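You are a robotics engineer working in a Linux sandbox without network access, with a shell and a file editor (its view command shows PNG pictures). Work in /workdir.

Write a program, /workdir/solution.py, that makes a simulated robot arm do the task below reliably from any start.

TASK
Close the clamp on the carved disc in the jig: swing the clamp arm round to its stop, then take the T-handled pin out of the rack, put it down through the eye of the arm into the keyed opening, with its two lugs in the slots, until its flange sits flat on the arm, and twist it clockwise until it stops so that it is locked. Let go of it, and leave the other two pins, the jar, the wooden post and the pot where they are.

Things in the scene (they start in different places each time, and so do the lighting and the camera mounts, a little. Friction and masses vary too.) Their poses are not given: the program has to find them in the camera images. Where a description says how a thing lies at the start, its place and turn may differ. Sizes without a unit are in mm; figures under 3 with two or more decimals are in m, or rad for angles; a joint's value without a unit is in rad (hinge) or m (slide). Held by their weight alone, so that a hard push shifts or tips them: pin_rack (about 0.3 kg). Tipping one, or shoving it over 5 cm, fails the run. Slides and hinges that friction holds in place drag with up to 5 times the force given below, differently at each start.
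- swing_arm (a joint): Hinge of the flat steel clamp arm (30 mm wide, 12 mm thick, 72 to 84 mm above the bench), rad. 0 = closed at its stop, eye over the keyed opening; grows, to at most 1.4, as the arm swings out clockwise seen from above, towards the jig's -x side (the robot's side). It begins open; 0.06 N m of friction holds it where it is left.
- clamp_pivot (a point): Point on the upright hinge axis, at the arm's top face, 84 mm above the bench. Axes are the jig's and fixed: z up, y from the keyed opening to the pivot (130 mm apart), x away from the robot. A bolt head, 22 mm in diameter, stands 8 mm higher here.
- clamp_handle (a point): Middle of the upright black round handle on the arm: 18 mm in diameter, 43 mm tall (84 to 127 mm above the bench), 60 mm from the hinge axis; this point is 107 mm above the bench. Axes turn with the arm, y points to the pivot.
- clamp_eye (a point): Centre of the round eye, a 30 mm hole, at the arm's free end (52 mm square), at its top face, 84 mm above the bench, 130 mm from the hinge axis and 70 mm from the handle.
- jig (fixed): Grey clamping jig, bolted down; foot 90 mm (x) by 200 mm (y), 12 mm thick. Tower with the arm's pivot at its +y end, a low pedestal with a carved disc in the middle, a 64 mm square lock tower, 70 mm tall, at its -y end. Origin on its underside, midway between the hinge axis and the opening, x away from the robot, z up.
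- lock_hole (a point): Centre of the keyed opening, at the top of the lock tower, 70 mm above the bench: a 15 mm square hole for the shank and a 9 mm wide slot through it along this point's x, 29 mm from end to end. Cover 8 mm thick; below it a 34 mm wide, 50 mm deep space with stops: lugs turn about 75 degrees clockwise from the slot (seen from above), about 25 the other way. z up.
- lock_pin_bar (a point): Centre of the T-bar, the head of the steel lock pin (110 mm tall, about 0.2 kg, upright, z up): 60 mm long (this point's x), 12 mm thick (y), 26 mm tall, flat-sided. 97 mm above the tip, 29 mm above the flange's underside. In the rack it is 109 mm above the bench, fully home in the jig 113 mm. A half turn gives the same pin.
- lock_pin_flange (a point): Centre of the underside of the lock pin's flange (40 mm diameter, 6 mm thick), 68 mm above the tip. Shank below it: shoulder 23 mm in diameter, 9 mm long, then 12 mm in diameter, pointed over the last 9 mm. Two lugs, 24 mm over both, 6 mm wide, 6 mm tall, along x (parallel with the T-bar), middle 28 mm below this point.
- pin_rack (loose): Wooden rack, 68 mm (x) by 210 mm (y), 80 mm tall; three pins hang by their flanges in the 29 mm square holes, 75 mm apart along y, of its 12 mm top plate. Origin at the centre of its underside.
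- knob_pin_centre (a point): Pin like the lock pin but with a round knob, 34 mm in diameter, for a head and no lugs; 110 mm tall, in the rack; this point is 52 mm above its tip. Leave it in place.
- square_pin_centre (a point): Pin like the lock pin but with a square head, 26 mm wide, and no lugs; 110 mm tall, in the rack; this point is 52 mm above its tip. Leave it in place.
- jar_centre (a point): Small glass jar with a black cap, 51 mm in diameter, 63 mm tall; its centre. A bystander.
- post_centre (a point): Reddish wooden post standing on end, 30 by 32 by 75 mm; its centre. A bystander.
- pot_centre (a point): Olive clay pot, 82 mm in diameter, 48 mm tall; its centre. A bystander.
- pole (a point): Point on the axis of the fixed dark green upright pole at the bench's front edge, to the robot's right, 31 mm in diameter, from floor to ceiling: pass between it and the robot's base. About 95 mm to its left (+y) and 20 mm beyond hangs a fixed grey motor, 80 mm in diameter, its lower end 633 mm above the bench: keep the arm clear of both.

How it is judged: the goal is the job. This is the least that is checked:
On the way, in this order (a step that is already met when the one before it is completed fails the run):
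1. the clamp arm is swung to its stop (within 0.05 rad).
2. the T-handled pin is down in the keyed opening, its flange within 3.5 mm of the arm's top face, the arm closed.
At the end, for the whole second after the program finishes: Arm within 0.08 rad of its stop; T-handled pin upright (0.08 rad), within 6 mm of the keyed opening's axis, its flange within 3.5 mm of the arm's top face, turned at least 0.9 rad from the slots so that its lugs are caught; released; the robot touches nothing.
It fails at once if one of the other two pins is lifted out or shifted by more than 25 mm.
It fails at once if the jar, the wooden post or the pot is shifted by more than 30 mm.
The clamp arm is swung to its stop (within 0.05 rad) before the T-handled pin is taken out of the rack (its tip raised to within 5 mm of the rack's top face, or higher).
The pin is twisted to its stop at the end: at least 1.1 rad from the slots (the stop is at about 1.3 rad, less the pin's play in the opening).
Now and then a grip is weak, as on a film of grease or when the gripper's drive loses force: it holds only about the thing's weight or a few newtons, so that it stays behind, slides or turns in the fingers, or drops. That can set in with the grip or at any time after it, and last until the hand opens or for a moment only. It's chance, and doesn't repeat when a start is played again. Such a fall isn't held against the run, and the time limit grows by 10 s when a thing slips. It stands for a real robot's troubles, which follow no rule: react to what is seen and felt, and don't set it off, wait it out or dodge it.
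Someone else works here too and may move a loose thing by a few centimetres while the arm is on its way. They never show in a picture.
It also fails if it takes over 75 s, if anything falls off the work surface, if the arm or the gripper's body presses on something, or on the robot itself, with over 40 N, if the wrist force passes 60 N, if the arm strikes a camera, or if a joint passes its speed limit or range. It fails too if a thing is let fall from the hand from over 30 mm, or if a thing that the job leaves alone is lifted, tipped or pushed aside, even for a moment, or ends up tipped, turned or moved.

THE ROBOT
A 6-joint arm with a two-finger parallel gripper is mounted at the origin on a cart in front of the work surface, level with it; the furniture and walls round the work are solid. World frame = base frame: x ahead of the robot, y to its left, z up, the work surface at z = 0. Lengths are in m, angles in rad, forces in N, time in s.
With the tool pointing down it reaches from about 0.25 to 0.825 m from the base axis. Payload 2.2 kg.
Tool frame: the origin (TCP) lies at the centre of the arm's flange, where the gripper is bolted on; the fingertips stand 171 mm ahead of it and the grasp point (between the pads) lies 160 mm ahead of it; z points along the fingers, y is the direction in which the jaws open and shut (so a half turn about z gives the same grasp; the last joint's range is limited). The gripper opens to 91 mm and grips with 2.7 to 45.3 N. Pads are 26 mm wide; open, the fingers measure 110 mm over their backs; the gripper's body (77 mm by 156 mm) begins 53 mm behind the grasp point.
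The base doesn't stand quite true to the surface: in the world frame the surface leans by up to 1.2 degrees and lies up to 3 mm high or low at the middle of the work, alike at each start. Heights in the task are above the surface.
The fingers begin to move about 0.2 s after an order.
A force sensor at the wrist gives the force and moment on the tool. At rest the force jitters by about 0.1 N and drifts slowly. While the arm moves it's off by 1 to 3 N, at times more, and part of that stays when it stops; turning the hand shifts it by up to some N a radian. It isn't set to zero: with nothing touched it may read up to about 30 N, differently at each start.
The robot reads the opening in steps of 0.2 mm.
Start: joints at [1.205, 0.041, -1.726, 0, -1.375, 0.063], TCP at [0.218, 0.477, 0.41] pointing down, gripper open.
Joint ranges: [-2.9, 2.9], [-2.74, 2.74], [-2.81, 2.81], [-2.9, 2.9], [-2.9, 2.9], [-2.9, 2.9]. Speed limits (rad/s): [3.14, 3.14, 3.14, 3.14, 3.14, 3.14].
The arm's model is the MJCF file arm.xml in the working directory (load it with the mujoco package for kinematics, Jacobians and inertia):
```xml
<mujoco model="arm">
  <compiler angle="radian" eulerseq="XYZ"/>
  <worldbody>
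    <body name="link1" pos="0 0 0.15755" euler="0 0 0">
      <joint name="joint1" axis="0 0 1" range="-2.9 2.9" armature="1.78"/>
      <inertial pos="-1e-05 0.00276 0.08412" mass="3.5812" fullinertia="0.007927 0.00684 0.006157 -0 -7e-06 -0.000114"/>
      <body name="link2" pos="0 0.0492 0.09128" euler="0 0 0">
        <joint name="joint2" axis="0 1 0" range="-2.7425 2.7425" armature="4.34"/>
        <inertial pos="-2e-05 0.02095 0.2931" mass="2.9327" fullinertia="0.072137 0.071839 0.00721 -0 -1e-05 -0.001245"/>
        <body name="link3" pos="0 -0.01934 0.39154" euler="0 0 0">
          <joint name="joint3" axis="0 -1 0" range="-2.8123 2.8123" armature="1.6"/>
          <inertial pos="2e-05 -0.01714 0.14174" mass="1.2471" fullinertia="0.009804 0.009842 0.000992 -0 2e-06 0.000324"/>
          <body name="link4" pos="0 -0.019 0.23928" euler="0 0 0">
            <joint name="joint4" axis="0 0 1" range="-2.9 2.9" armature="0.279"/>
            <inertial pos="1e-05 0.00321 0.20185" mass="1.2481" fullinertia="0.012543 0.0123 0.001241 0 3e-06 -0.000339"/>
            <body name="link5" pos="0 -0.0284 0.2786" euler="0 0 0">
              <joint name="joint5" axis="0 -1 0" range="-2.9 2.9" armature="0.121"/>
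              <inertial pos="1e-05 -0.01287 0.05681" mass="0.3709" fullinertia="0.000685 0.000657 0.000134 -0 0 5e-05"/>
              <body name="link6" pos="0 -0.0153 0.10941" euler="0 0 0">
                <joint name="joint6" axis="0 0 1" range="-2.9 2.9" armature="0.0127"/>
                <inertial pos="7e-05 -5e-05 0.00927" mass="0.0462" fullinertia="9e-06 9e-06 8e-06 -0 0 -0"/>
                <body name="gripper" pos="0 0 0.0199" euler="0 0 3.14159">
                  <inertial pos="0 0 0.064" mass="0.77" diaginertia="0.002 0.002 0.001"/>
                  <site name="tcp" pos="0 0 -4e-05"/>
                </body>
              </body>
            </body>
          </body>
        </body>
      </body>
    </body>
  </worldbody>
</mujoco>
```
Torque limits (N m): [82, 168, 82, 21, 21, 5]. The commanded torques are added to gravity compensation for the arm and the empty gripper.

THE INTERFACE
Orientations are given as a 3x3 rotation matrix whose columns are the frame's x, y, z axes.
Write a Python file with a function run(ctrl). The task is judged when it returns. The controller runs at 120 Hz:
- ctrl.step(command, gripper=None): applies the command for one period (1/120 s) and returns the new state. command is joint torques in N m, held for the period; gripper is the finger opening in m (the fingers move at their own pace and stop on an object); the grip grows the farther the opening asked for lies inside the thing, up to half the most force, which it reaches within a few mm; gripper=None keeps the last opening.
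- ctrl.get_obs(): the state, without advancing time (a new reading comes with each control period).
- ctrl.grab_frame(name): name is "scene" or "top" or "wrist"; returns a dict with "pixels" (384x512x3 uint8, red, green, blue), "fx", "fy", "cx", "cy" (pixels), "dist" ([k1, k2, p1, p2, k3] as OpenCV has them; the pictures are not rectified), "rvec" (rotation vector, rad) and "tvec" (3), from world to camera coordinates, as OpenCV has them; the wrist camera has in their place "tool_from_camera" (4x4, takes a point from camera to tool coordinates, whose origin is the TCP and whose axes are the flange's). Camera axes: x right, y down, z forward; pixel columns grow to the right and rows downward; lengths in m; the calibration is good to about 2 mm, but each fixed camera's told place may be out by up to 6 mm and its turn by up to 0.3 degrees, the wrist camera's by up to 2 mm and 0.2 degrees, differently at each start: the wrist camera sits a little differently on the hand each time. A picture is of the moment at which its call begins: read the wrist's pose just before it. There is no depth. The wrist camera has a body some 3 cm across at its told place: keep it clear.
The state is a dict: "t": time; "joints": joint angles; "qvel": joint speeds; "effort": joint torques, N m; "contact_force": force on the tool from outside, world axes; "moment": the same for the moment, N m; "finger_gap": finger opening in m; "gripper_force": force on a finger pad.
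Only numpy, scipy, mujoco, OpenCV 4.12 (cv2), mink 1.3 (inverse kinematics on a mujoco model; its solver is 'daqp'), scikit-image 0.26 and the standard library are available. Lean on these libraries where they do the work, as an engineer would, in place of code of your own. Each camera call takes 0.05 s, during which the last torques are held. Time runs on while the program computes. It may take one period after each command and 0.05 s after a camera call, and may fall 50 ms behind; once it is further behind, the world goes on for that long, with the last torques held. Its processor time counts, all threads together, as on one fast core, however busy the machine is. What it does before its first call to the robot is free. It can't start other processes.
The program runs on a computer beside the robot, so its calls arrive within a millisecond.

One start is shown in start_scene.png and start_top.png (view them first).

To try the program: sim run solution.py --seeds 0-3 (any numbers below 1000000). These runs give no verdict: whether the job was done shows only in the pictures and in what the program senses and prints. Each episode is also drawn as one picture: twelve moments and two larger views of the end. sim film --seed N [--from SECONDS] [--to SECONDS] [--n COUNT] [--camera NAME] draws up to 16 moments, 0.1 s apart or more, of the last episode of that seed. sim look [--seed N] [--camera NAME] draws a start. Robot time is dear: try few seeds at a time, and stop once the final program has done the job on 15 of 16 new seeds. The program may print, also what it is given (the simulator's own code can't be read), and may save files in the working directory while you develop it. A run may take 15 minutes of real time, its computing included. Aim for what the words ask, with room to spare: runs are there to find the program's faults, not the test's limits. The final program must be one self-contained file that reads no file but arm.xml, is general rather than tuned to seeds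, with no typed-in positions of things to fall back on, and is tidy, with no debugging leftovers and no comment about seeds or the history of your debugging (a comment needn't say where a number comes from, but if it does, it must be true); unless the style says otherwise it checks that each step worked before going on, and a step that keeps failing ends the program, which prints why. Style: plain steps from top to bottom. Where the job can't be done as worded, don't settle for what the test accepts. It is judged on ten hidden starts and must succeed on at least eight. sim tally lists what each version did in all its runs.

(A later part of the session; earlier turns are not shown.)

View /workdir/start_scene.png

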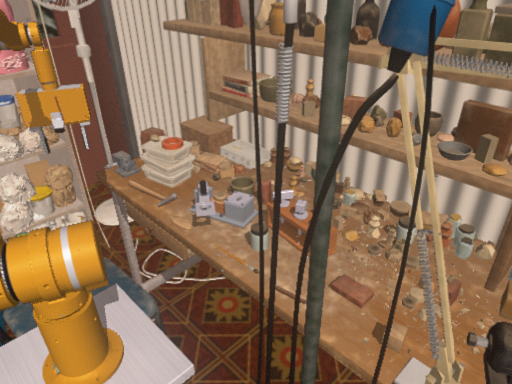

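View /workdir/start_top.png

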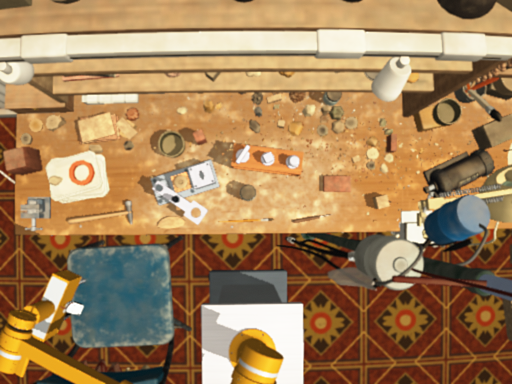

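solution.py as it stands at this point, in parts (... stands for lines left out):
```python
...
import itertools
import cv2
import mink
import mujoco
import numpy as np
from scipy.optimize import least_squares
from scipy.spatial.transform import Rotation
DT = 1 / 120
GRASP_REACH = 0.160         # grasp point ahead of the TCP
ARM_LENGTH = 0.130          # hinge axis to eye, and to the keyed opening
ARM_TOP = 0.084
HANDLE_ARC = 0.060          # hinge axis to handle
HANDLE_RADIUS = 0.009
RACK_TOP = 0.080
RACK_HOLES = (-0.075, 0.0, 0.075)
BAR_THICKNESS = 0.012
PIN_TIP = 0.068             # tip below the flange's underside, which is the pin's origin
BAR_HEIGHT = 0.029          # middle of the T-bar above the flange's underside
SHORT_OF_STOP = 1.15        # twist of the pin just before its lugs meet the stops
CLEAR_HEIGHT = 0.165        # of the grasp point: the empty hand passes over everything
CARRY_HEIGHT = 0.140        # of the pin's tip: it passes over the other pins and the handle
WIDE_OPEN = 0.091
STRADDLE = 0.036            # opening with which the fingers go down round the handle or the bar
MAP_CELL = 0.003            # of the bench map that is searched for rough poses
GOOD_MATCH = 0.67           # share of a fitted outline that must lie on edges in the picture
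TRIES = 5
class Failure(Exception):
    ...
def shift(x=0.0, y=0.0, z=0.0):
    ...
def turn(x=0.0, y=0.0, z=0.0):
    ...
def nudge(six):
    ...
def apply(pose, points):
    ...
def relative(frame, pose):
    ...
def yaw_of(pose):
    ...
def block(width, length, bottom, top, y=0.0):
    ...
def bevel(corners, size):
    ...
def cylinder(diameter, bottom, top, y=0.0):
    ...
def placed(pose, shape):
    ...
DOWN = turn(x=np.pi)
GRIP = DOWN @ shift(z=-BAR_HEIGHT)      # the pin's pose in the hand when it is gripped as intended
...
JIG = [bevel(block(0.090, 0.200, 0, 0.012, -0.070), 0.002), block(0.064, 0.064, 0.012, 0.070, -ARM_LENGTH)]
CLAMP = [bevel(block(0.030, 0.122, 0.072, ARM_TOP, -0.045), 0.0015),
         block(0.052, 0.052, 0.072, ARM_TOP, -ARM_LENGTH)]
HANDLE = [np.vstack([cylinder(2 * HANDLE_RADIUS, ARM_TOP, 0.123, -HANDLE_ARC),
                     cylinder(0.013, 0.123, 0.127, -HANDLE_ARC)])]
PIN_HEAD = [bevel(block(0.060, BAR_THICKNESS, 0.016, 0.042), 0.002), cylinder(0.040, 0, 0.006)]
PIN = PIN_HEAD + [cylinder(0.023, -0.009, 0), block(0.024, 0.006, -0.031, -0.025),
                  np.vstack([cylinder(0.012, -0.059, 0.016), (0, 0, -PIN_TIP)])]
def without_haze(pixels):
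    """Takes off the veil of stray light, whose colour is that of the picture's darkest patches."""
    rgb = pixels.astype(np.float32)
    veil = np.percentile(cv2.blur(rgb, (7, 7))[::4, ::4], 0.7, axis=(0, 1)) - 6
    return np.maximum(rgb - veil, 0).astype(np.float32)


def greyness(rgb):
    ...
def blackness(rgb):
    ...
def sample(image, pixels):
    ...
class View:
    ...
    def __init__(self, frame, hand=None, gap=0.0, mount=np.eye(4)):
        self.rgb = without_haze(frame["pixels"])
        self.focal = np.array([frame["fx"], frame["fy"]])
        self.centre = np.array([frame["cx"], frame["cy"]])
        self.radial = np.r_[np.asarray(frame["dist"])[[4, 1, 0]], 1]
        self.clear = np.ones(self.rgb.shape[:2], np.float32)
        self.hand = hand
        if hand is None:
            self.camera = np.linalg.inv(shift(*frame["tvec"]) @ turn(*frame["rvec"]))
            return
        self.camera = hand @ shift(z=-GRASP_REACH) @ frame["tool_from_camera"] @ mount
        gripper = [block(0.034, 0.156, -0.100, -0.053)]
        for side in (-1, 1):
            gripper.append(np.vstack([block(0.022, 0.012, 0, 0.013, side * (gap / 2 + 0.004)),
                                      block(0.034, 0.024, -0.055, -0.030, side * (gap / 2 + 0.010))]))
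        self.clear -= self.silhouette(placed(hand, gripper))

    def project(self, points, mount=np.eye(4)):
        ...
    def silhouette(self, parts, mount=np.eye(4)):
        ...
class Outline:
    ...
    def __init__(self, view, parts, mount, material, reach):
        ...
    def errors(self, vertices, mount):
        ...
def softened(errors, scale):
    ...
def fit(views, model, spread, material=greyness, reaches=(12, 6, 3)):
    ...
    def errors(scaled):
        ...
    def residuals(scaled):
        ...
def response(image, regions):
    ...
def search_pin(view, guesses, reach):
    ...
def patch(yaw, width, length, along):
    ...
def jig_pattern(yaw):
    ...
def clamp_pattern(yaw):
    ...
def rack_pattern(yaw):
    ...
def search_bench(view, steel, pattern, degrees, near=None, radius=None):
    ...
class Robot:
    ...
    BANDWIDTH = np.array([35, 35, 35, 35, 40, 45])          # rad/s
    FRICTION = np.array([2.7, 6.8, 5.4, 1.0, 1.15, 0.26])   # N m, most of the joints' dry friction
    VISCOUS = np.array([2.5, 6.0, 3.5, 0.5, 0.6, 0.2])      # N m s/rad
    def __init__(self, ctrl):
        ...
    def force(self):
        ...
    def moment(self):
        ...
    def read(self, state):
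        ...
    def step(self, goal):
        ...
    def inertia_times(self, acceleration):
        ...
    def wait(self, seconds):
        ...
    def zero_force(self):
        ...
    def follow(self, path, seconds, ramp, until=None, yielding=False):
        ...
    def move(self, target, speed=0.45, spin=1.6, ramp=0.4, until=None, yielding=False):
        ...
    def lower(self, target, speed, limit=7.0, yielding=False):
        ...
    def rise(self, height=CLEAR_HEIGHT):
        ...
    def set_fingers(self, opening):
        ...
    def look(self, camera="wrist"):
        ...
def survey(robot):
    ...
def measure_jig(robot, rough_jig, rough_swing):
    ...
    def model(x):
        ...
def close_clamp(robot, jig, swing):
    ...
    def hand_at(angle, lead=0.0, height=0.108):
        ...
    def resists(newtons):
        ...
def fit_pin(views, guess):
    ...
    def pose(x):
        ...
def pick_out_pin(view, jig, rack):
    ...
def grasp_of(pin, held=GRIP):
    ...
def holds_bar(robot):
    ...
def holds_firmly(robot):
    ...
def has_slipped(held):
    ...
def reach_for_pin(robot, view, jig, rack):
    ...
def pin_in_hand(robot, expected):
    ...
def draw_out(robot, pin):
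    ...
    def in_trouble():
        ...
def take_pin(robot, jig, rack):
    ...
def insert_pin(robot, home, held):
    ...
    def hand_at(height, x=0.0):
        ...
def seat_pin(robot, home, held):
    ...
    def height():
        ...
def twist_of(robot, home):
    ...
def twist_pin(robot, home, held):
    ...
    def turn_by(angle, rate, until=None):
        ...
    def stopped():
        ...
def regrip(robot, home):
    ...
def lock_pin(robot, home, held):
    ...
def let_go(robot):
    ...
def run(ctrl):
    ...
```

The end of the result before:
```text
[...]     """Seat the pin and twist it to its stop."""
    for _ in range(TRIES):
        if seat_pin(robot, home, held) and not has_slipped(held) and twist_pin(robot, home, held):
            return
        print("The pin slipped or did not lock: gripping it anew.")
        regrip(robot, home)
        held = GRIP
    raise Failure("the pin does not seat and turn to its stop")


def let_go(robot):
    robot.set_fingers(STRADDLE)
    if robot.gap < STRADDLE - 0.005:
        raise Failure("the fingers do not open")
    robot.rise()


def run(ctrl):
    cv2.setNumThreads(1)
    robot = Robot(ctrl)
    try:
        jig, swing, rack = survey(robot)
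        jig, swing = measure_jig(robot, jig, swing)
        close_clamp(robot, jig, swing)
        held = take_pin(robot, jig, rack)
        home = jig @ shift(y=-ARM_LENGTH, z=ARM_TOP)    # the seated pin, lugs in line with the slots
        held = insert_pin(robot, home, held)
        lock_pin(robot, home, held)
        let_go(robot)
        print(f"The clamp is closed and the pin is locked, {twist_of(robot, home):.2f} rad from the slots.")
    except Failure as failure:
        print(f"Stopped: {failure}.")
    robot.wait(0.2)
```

```bash
cd /workdir; sed -i 's/"""Takes off the veil/"""Take off the veil/; s/^        gripper = \[block(0.034, 0.156, -0.100, -0.053)\]/&     # its body, then a generous hull of each finger/' solution.py; sim run solution.py --seeds 100-107
```

```text
seed 100: ran (27.63 s, 1.22 s of it while the program computed)
  peaks (forces smoothed over 0.04 s; joint_speed as a share of its limit): {'wrist_N': 11.96, 'joint_speed': 0.57}
  printed:
    The clamp is closed and the pin is locked, 1.31 rad from the slots.
seed 101: ran (28.21 s, 1.03 s of it while the program computed)
  peaks (forces smoothed over 0.04 s; joint_speed as a share of its limit): {'wrist_N': 12.41, 'joint_speed': 0.66}
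  printed:
    The clamp is closed and the pin is locked, 1.29 rad from the slots.
seed 102: ran (27.23 s, 1.18 s of it while the program computed)
  peaks (forces smoothed over 0.04 s; joint_speed as a share of its limit): {'wrist_N': 14.19, 'joint_speed': 0.65}
  printed:
    The clamp is closed and the pin is locked, 1.30 rad from the slots.
seed 103: ran (28.22 s, 1.0 s of it while the program computed)
  peaks (forces smoothed over 0.04 s; joint_speed as a share of its limit): {'wrist_N': 10.79, 'joint_speed': 0.71}
  printed:
    The clamp is closed and the pin is locked, 1.30 rad from the slots.
seed 104: ran (27.42 s, 1.23 s of it while the program computed)
  peaks (forces smoothed over 0.04 s; joint_speed as a share of its limit): {'wrist_N': 10.85, 'joint_speed': 0.71}
  printed:
    The clamp is closed and the pin is locked, 1.30 rad from the slots.
seed 105: ran (27.22 s, 1.13 s of it while the program computed)
  peaks (forces smoothed over 0.04 s; joint_speed as a share of its limit): {'wrist_N': 14.02, 'joint_speed': 0.53}
  printed:
    The clamp is closed and the pin is locked, 1.30 rad from the slots.
seed 106: ran (28.23 s, 1.07 s of it while the program computed)
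  peaks (forces smoothed over 0.04 s; joint_speed as a share of its limit): {'wrist_N': 10.88, 'joint_speed': 0.76}
  printed:
    The clamp is closed and the pin is locked, 1.30 rad from the slots.
seed 107: ran (27.06 s, 1.07 s of it while the program computed)
  peaks (forces smoothed over 0.04 s; joint_speed as a share of its limit): {'wrist_N': 13.83, 'joint_speed': 0.59}
  printed:
    The clamp is closed and the pin is locked, 1.30 rad from the slots.
seed 100 drawn, picture: /workdir/pics/film_22_100.png
seed 101 drawn, picture: /workdir/pics/film_22_101.png
seed 102 drawn, picture: /workdir/pics/film_22_102.png
seed 103 drawn, picture: /workdir/pics/film_22_103.png
seed 104 drawn, picture: /workdir/pics/film_22_104.png
seed 105 drawn, picture: /workdir/pics/film_22_105.png
seed 106 drawn, picture: /workdir/pics/film_22_106.png
seed 107 drawn, picture: /workdir/pics/film_22_107.png
8 run
```

```bash
cd /workdir; cat > dev/ends.py <<'E'
import cv2,numpy as np,glob,sys
ims=[]
for s in range(int(sys.argv[1]),int(sys.argv[2])+1):
    im=cv2.imread(glob.glob(f'pics/film_*_{s}.png')[0])[675:]
    a=np.hstack([im[60:420,130:490],cv2.resize(im[130:310,730:1010],None,fx=2,fy=2,interpolation=cv2.INTER_CUBIC)])
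    a=(255*(a/255)**.65).astype(np.uint8); cv2.putText(a,str(s),(5,25),0,.8,(0,255,255),2); ims.append(a)
cv2.imwrite('dev/m.png',np.vstack([np.hstack(ims[i:i+2]) for i in range(0,len(ims),2)]))
E
python dev/ends.py 100 107
```

View /workdir/dev/m.png

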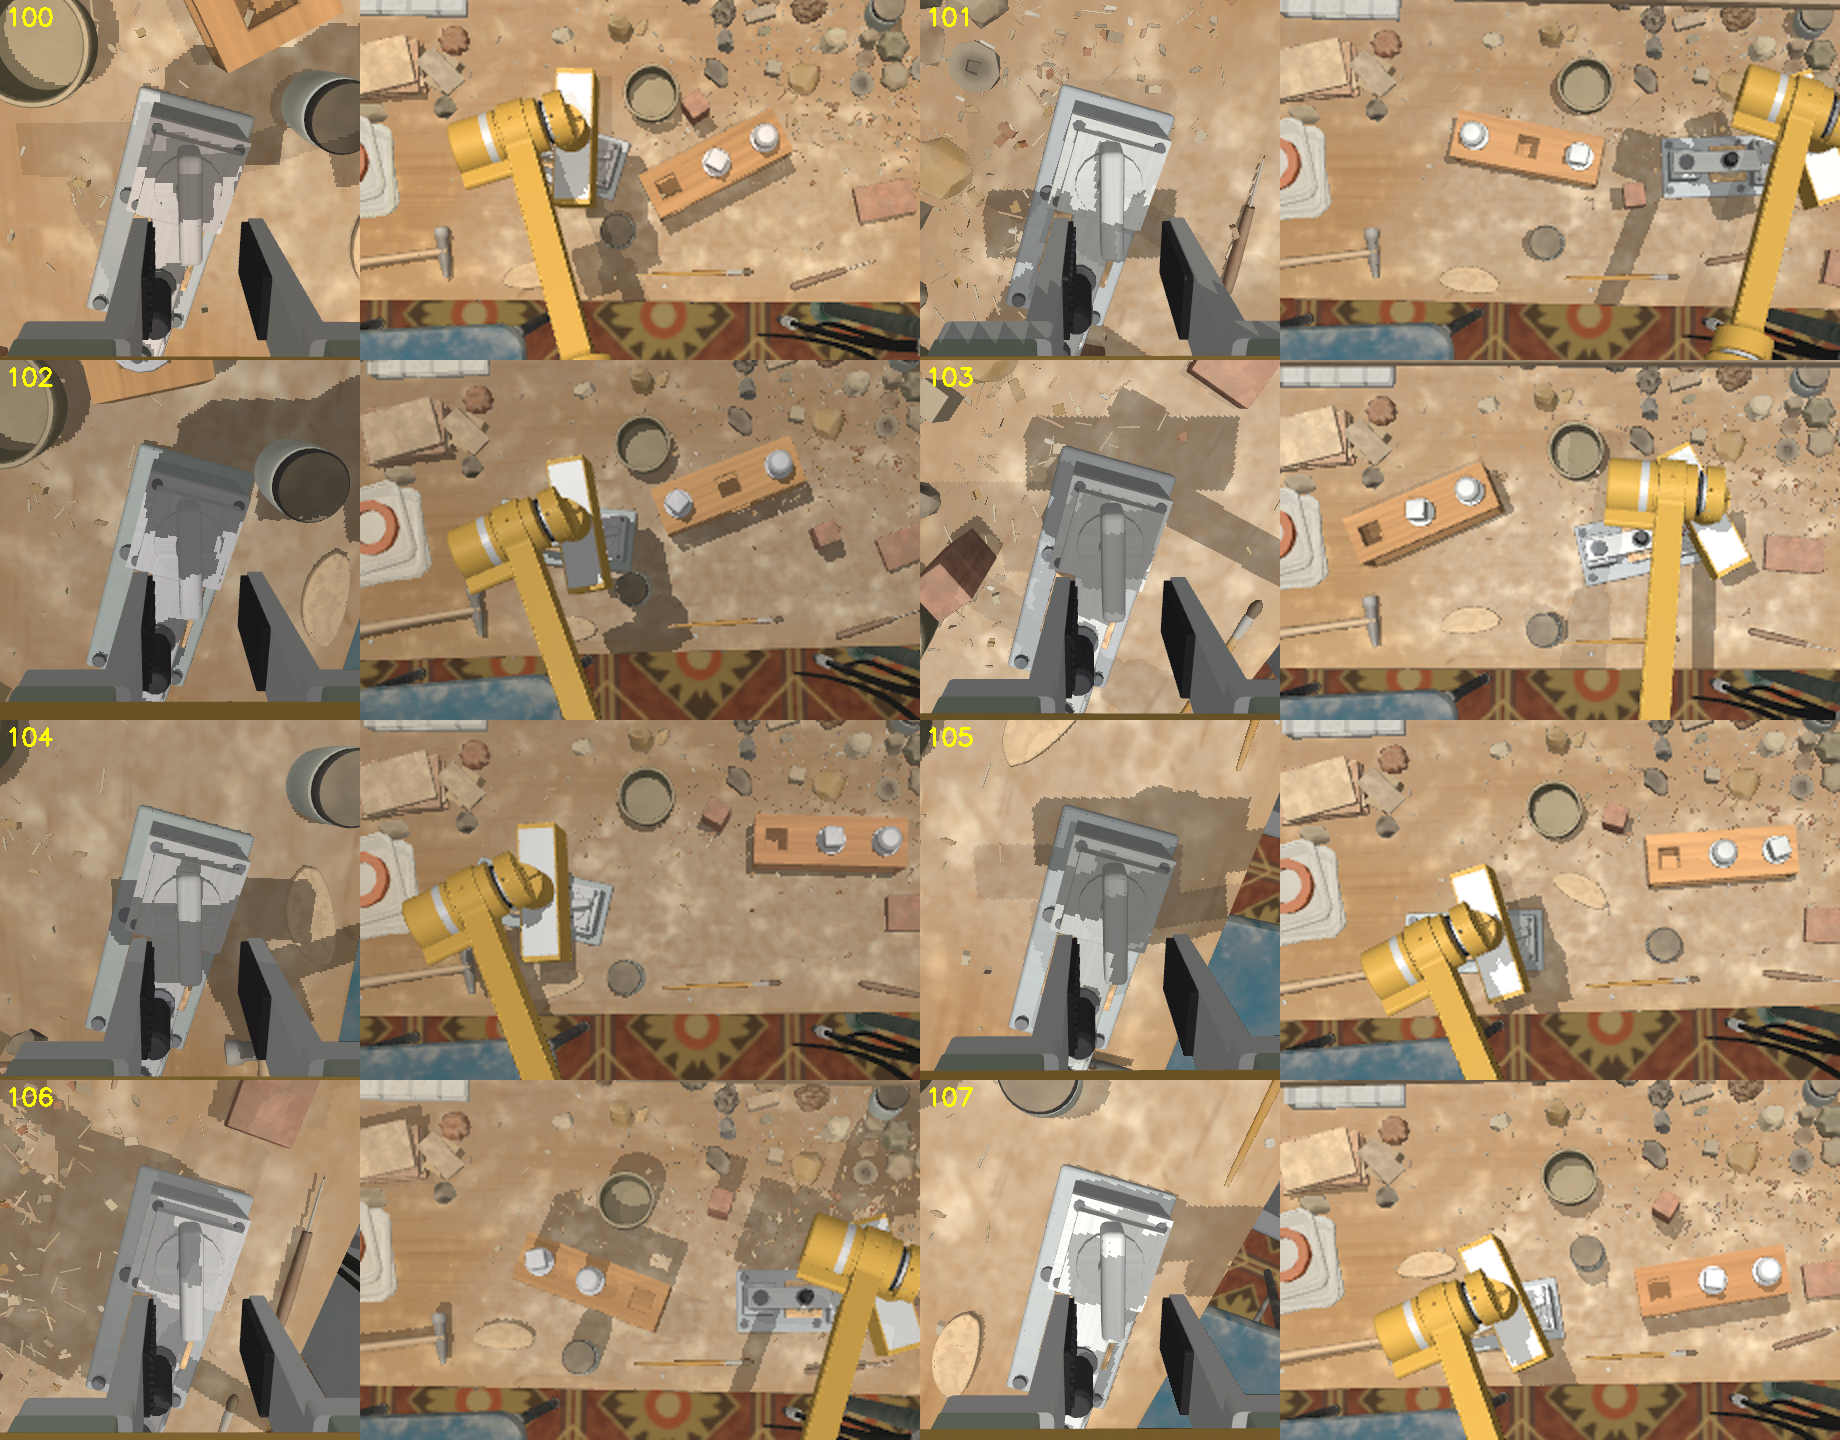

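```bash
cd /workdir; sim run solution.py --seeds 108-115; python dev/ends.py 108 115; sim tally
```

View /workdir/dev/m.png

```text
seed 108: ran (34.36 s, 1.34 s of it while the program computed)
  peaks (forces smoothed over 0.04 s; joint_speed as a share of its limit): {'wrist_N': 12.08, 'joint_speed': 0.61}
  printed:
    The pin was not taken: it snagged or slipped.
    The clamp is closed and the pin is locked, 1.30 rad from the slots.
seed 109: ran (28.32 s, 1.0 s of it while the program computed)
  peaks (forces smoothed over 0.04 s; joint_speed as a share of its limit): {'wrist_N': 11.92, 'joint_speed': 0.67}
  printed:
    The clamp is closed and the pin is locked, 1.31 rad from the slots.
seed 110: ran (28.22 s, 1.07 s of it while the program computed)
  peaks (forces smoothed over 0.04 s; joint_speed as a share of its limit): {'wrist_N': 10.54, 'joint_speed': 0.72}
  printed:
    The clamp is closed and the pin is locked, 1.30 rad from the slots.
seed 111: ran (27.66 s, 1.05 s of it while the program computed)
  peaks (forces smoothed over 0.04 s; joint_speed as a share of its limit): {'wrist_N': 13.34, 'joint_speed': 0.53}
  printed:
    The clamp is closed and the pin is locked, 1.30 rad from the slots.
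seed 112: ran (26.97 s, 1.1 s of it while the program computed)
  peaks (forces smoothed over 0.04 s; joint_speed as a share of its limit): {'wrist_N': 11.98, 'joint_speed': 0.64}
  printed:
    The clamp is closed and the pin is locked, 1.30 rad from the slots.
seed 113: ran (27.97 s, 1.17 s of it while the program computed)
  peaks (forces smoothed over 0.04 s; joint_speed as a share of its limit): {'wrist_N': 12.39, 'joint_speed': 0.53}
  printed:
    The clamp is closed and the pin is locked, 1.30 rad from the slots.
seed 114: ran (28.25 s, 1.02 s of it while the program computed)
  peaks (forces smoothed over 0.04 s; joint_speed as a share of its limit): {'wrist_N': 9.84, 'joint_speed': 0.64}
  printed:
    The clamp is closed and the pin is locked, 1.30 rad from the slots.
seed 115: ran (28.61 s, 1.08 s of it while the program computed)
  peaks (forces smoothed over 0.04 s; joint_speed as a share of its limit): {'wrist_N': 10.93, 'joint_speed': 0.67}
  printed:
    The clamp is closed and the pin is locked, 1.30 rad from the slots.
seed 108 drawn, picture: /workdir/pics/film_30_108.png
seed 109 drawn, picture: /workdir/pics/film_30_109.png
seed 110 drawn, picture: /workdir/pics/film_30_110.png
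seed 111 drawn, picture: /workdir/pics/film_30_111.png
seed 112 drawn, picture: /workdir/pics/film_30_112.png
seed 113 drawn, picture: /workdir/pics/film_30_113.png
seed 114 drawn, picture: /workdir/pics/film_30_114.png
seed 115 drawn, picture: /workdir/pics/film_30_115.png
8 run
version 1, dev/probe0.py: 1 runs, on seeds 0; peak wrist force 0 N, highest fall 0 mm, largest shift of a thing to be left alone 0 mm
version 2, dev/probe1.py: 1 runs, on seeds 3; peak wrist force 1 N, highest fall 0 mm, largest shift of a thing to be left alone 0 mm
version 3, dev/logged.py: 1 runs, on seeds 0; peak wrist force 5 N, highest fall 0 mm, largest shift of a thing to be left alone 0 mm
version 4, dev/logged.py: 6 runs, on seeds 1-6; peak wrist force 14 N, highest fall 0 mm, largest shift of a thing to be left alone 0 mm
version 5, dev/logged.py: 3 runs, on seeds 4,7-8; peak wrist force 15 N, highest fall 0 mm, largest shift of a thing to be left alone 0 mm
version 6, dev/logged.py: 1 runs, on seeds 16; peak wrist force 10 N, highest fall 0 mm, largest shift of a thing to be left alone 0 mm
version 7, dev/logged.py: 1 runs, on seeds 20; peak wrist force 12 N, highest fall 43 mm, largest shift of a thing to be left alone 0 mm
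version 8, solution.py as it stands: 16 runs, on seeds 100-115; peak wrist force 14 N, highest fall 67 mm, largest shift of a thing to be left alone 1 mm
```

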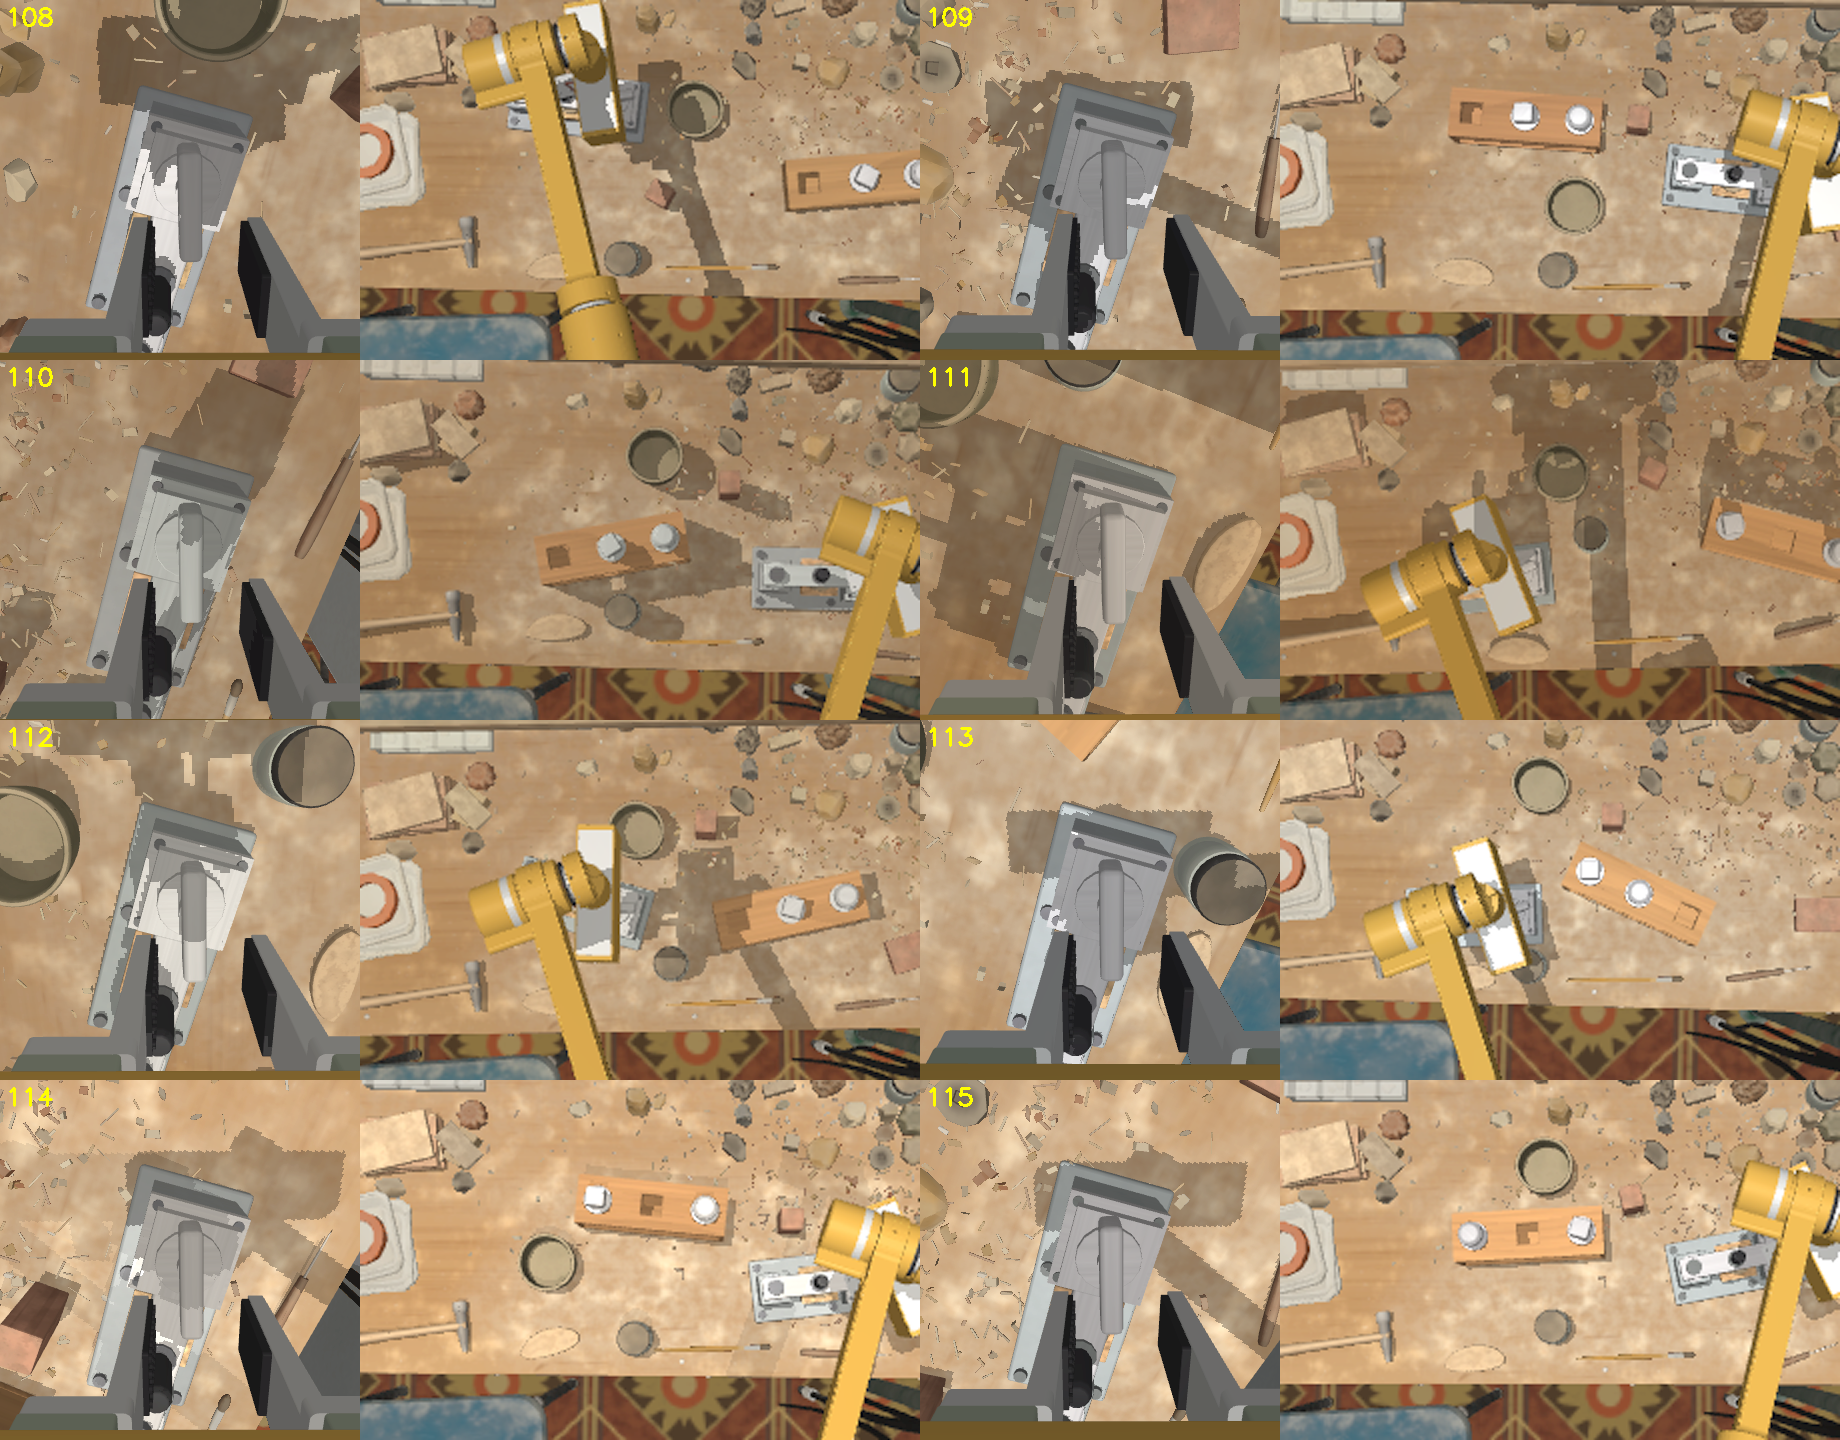

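```bash
cd /workdir; p=$(sim film --seed 108 --from 16.5 --to 18.0 --n 16 --camera wrist | grep -o '/workdir[^ ]*png'); cp $p dev/m.png; echo $p
```

View /workdir/dev/m.png

```text
/workdir/pics/part_0_108.png
```

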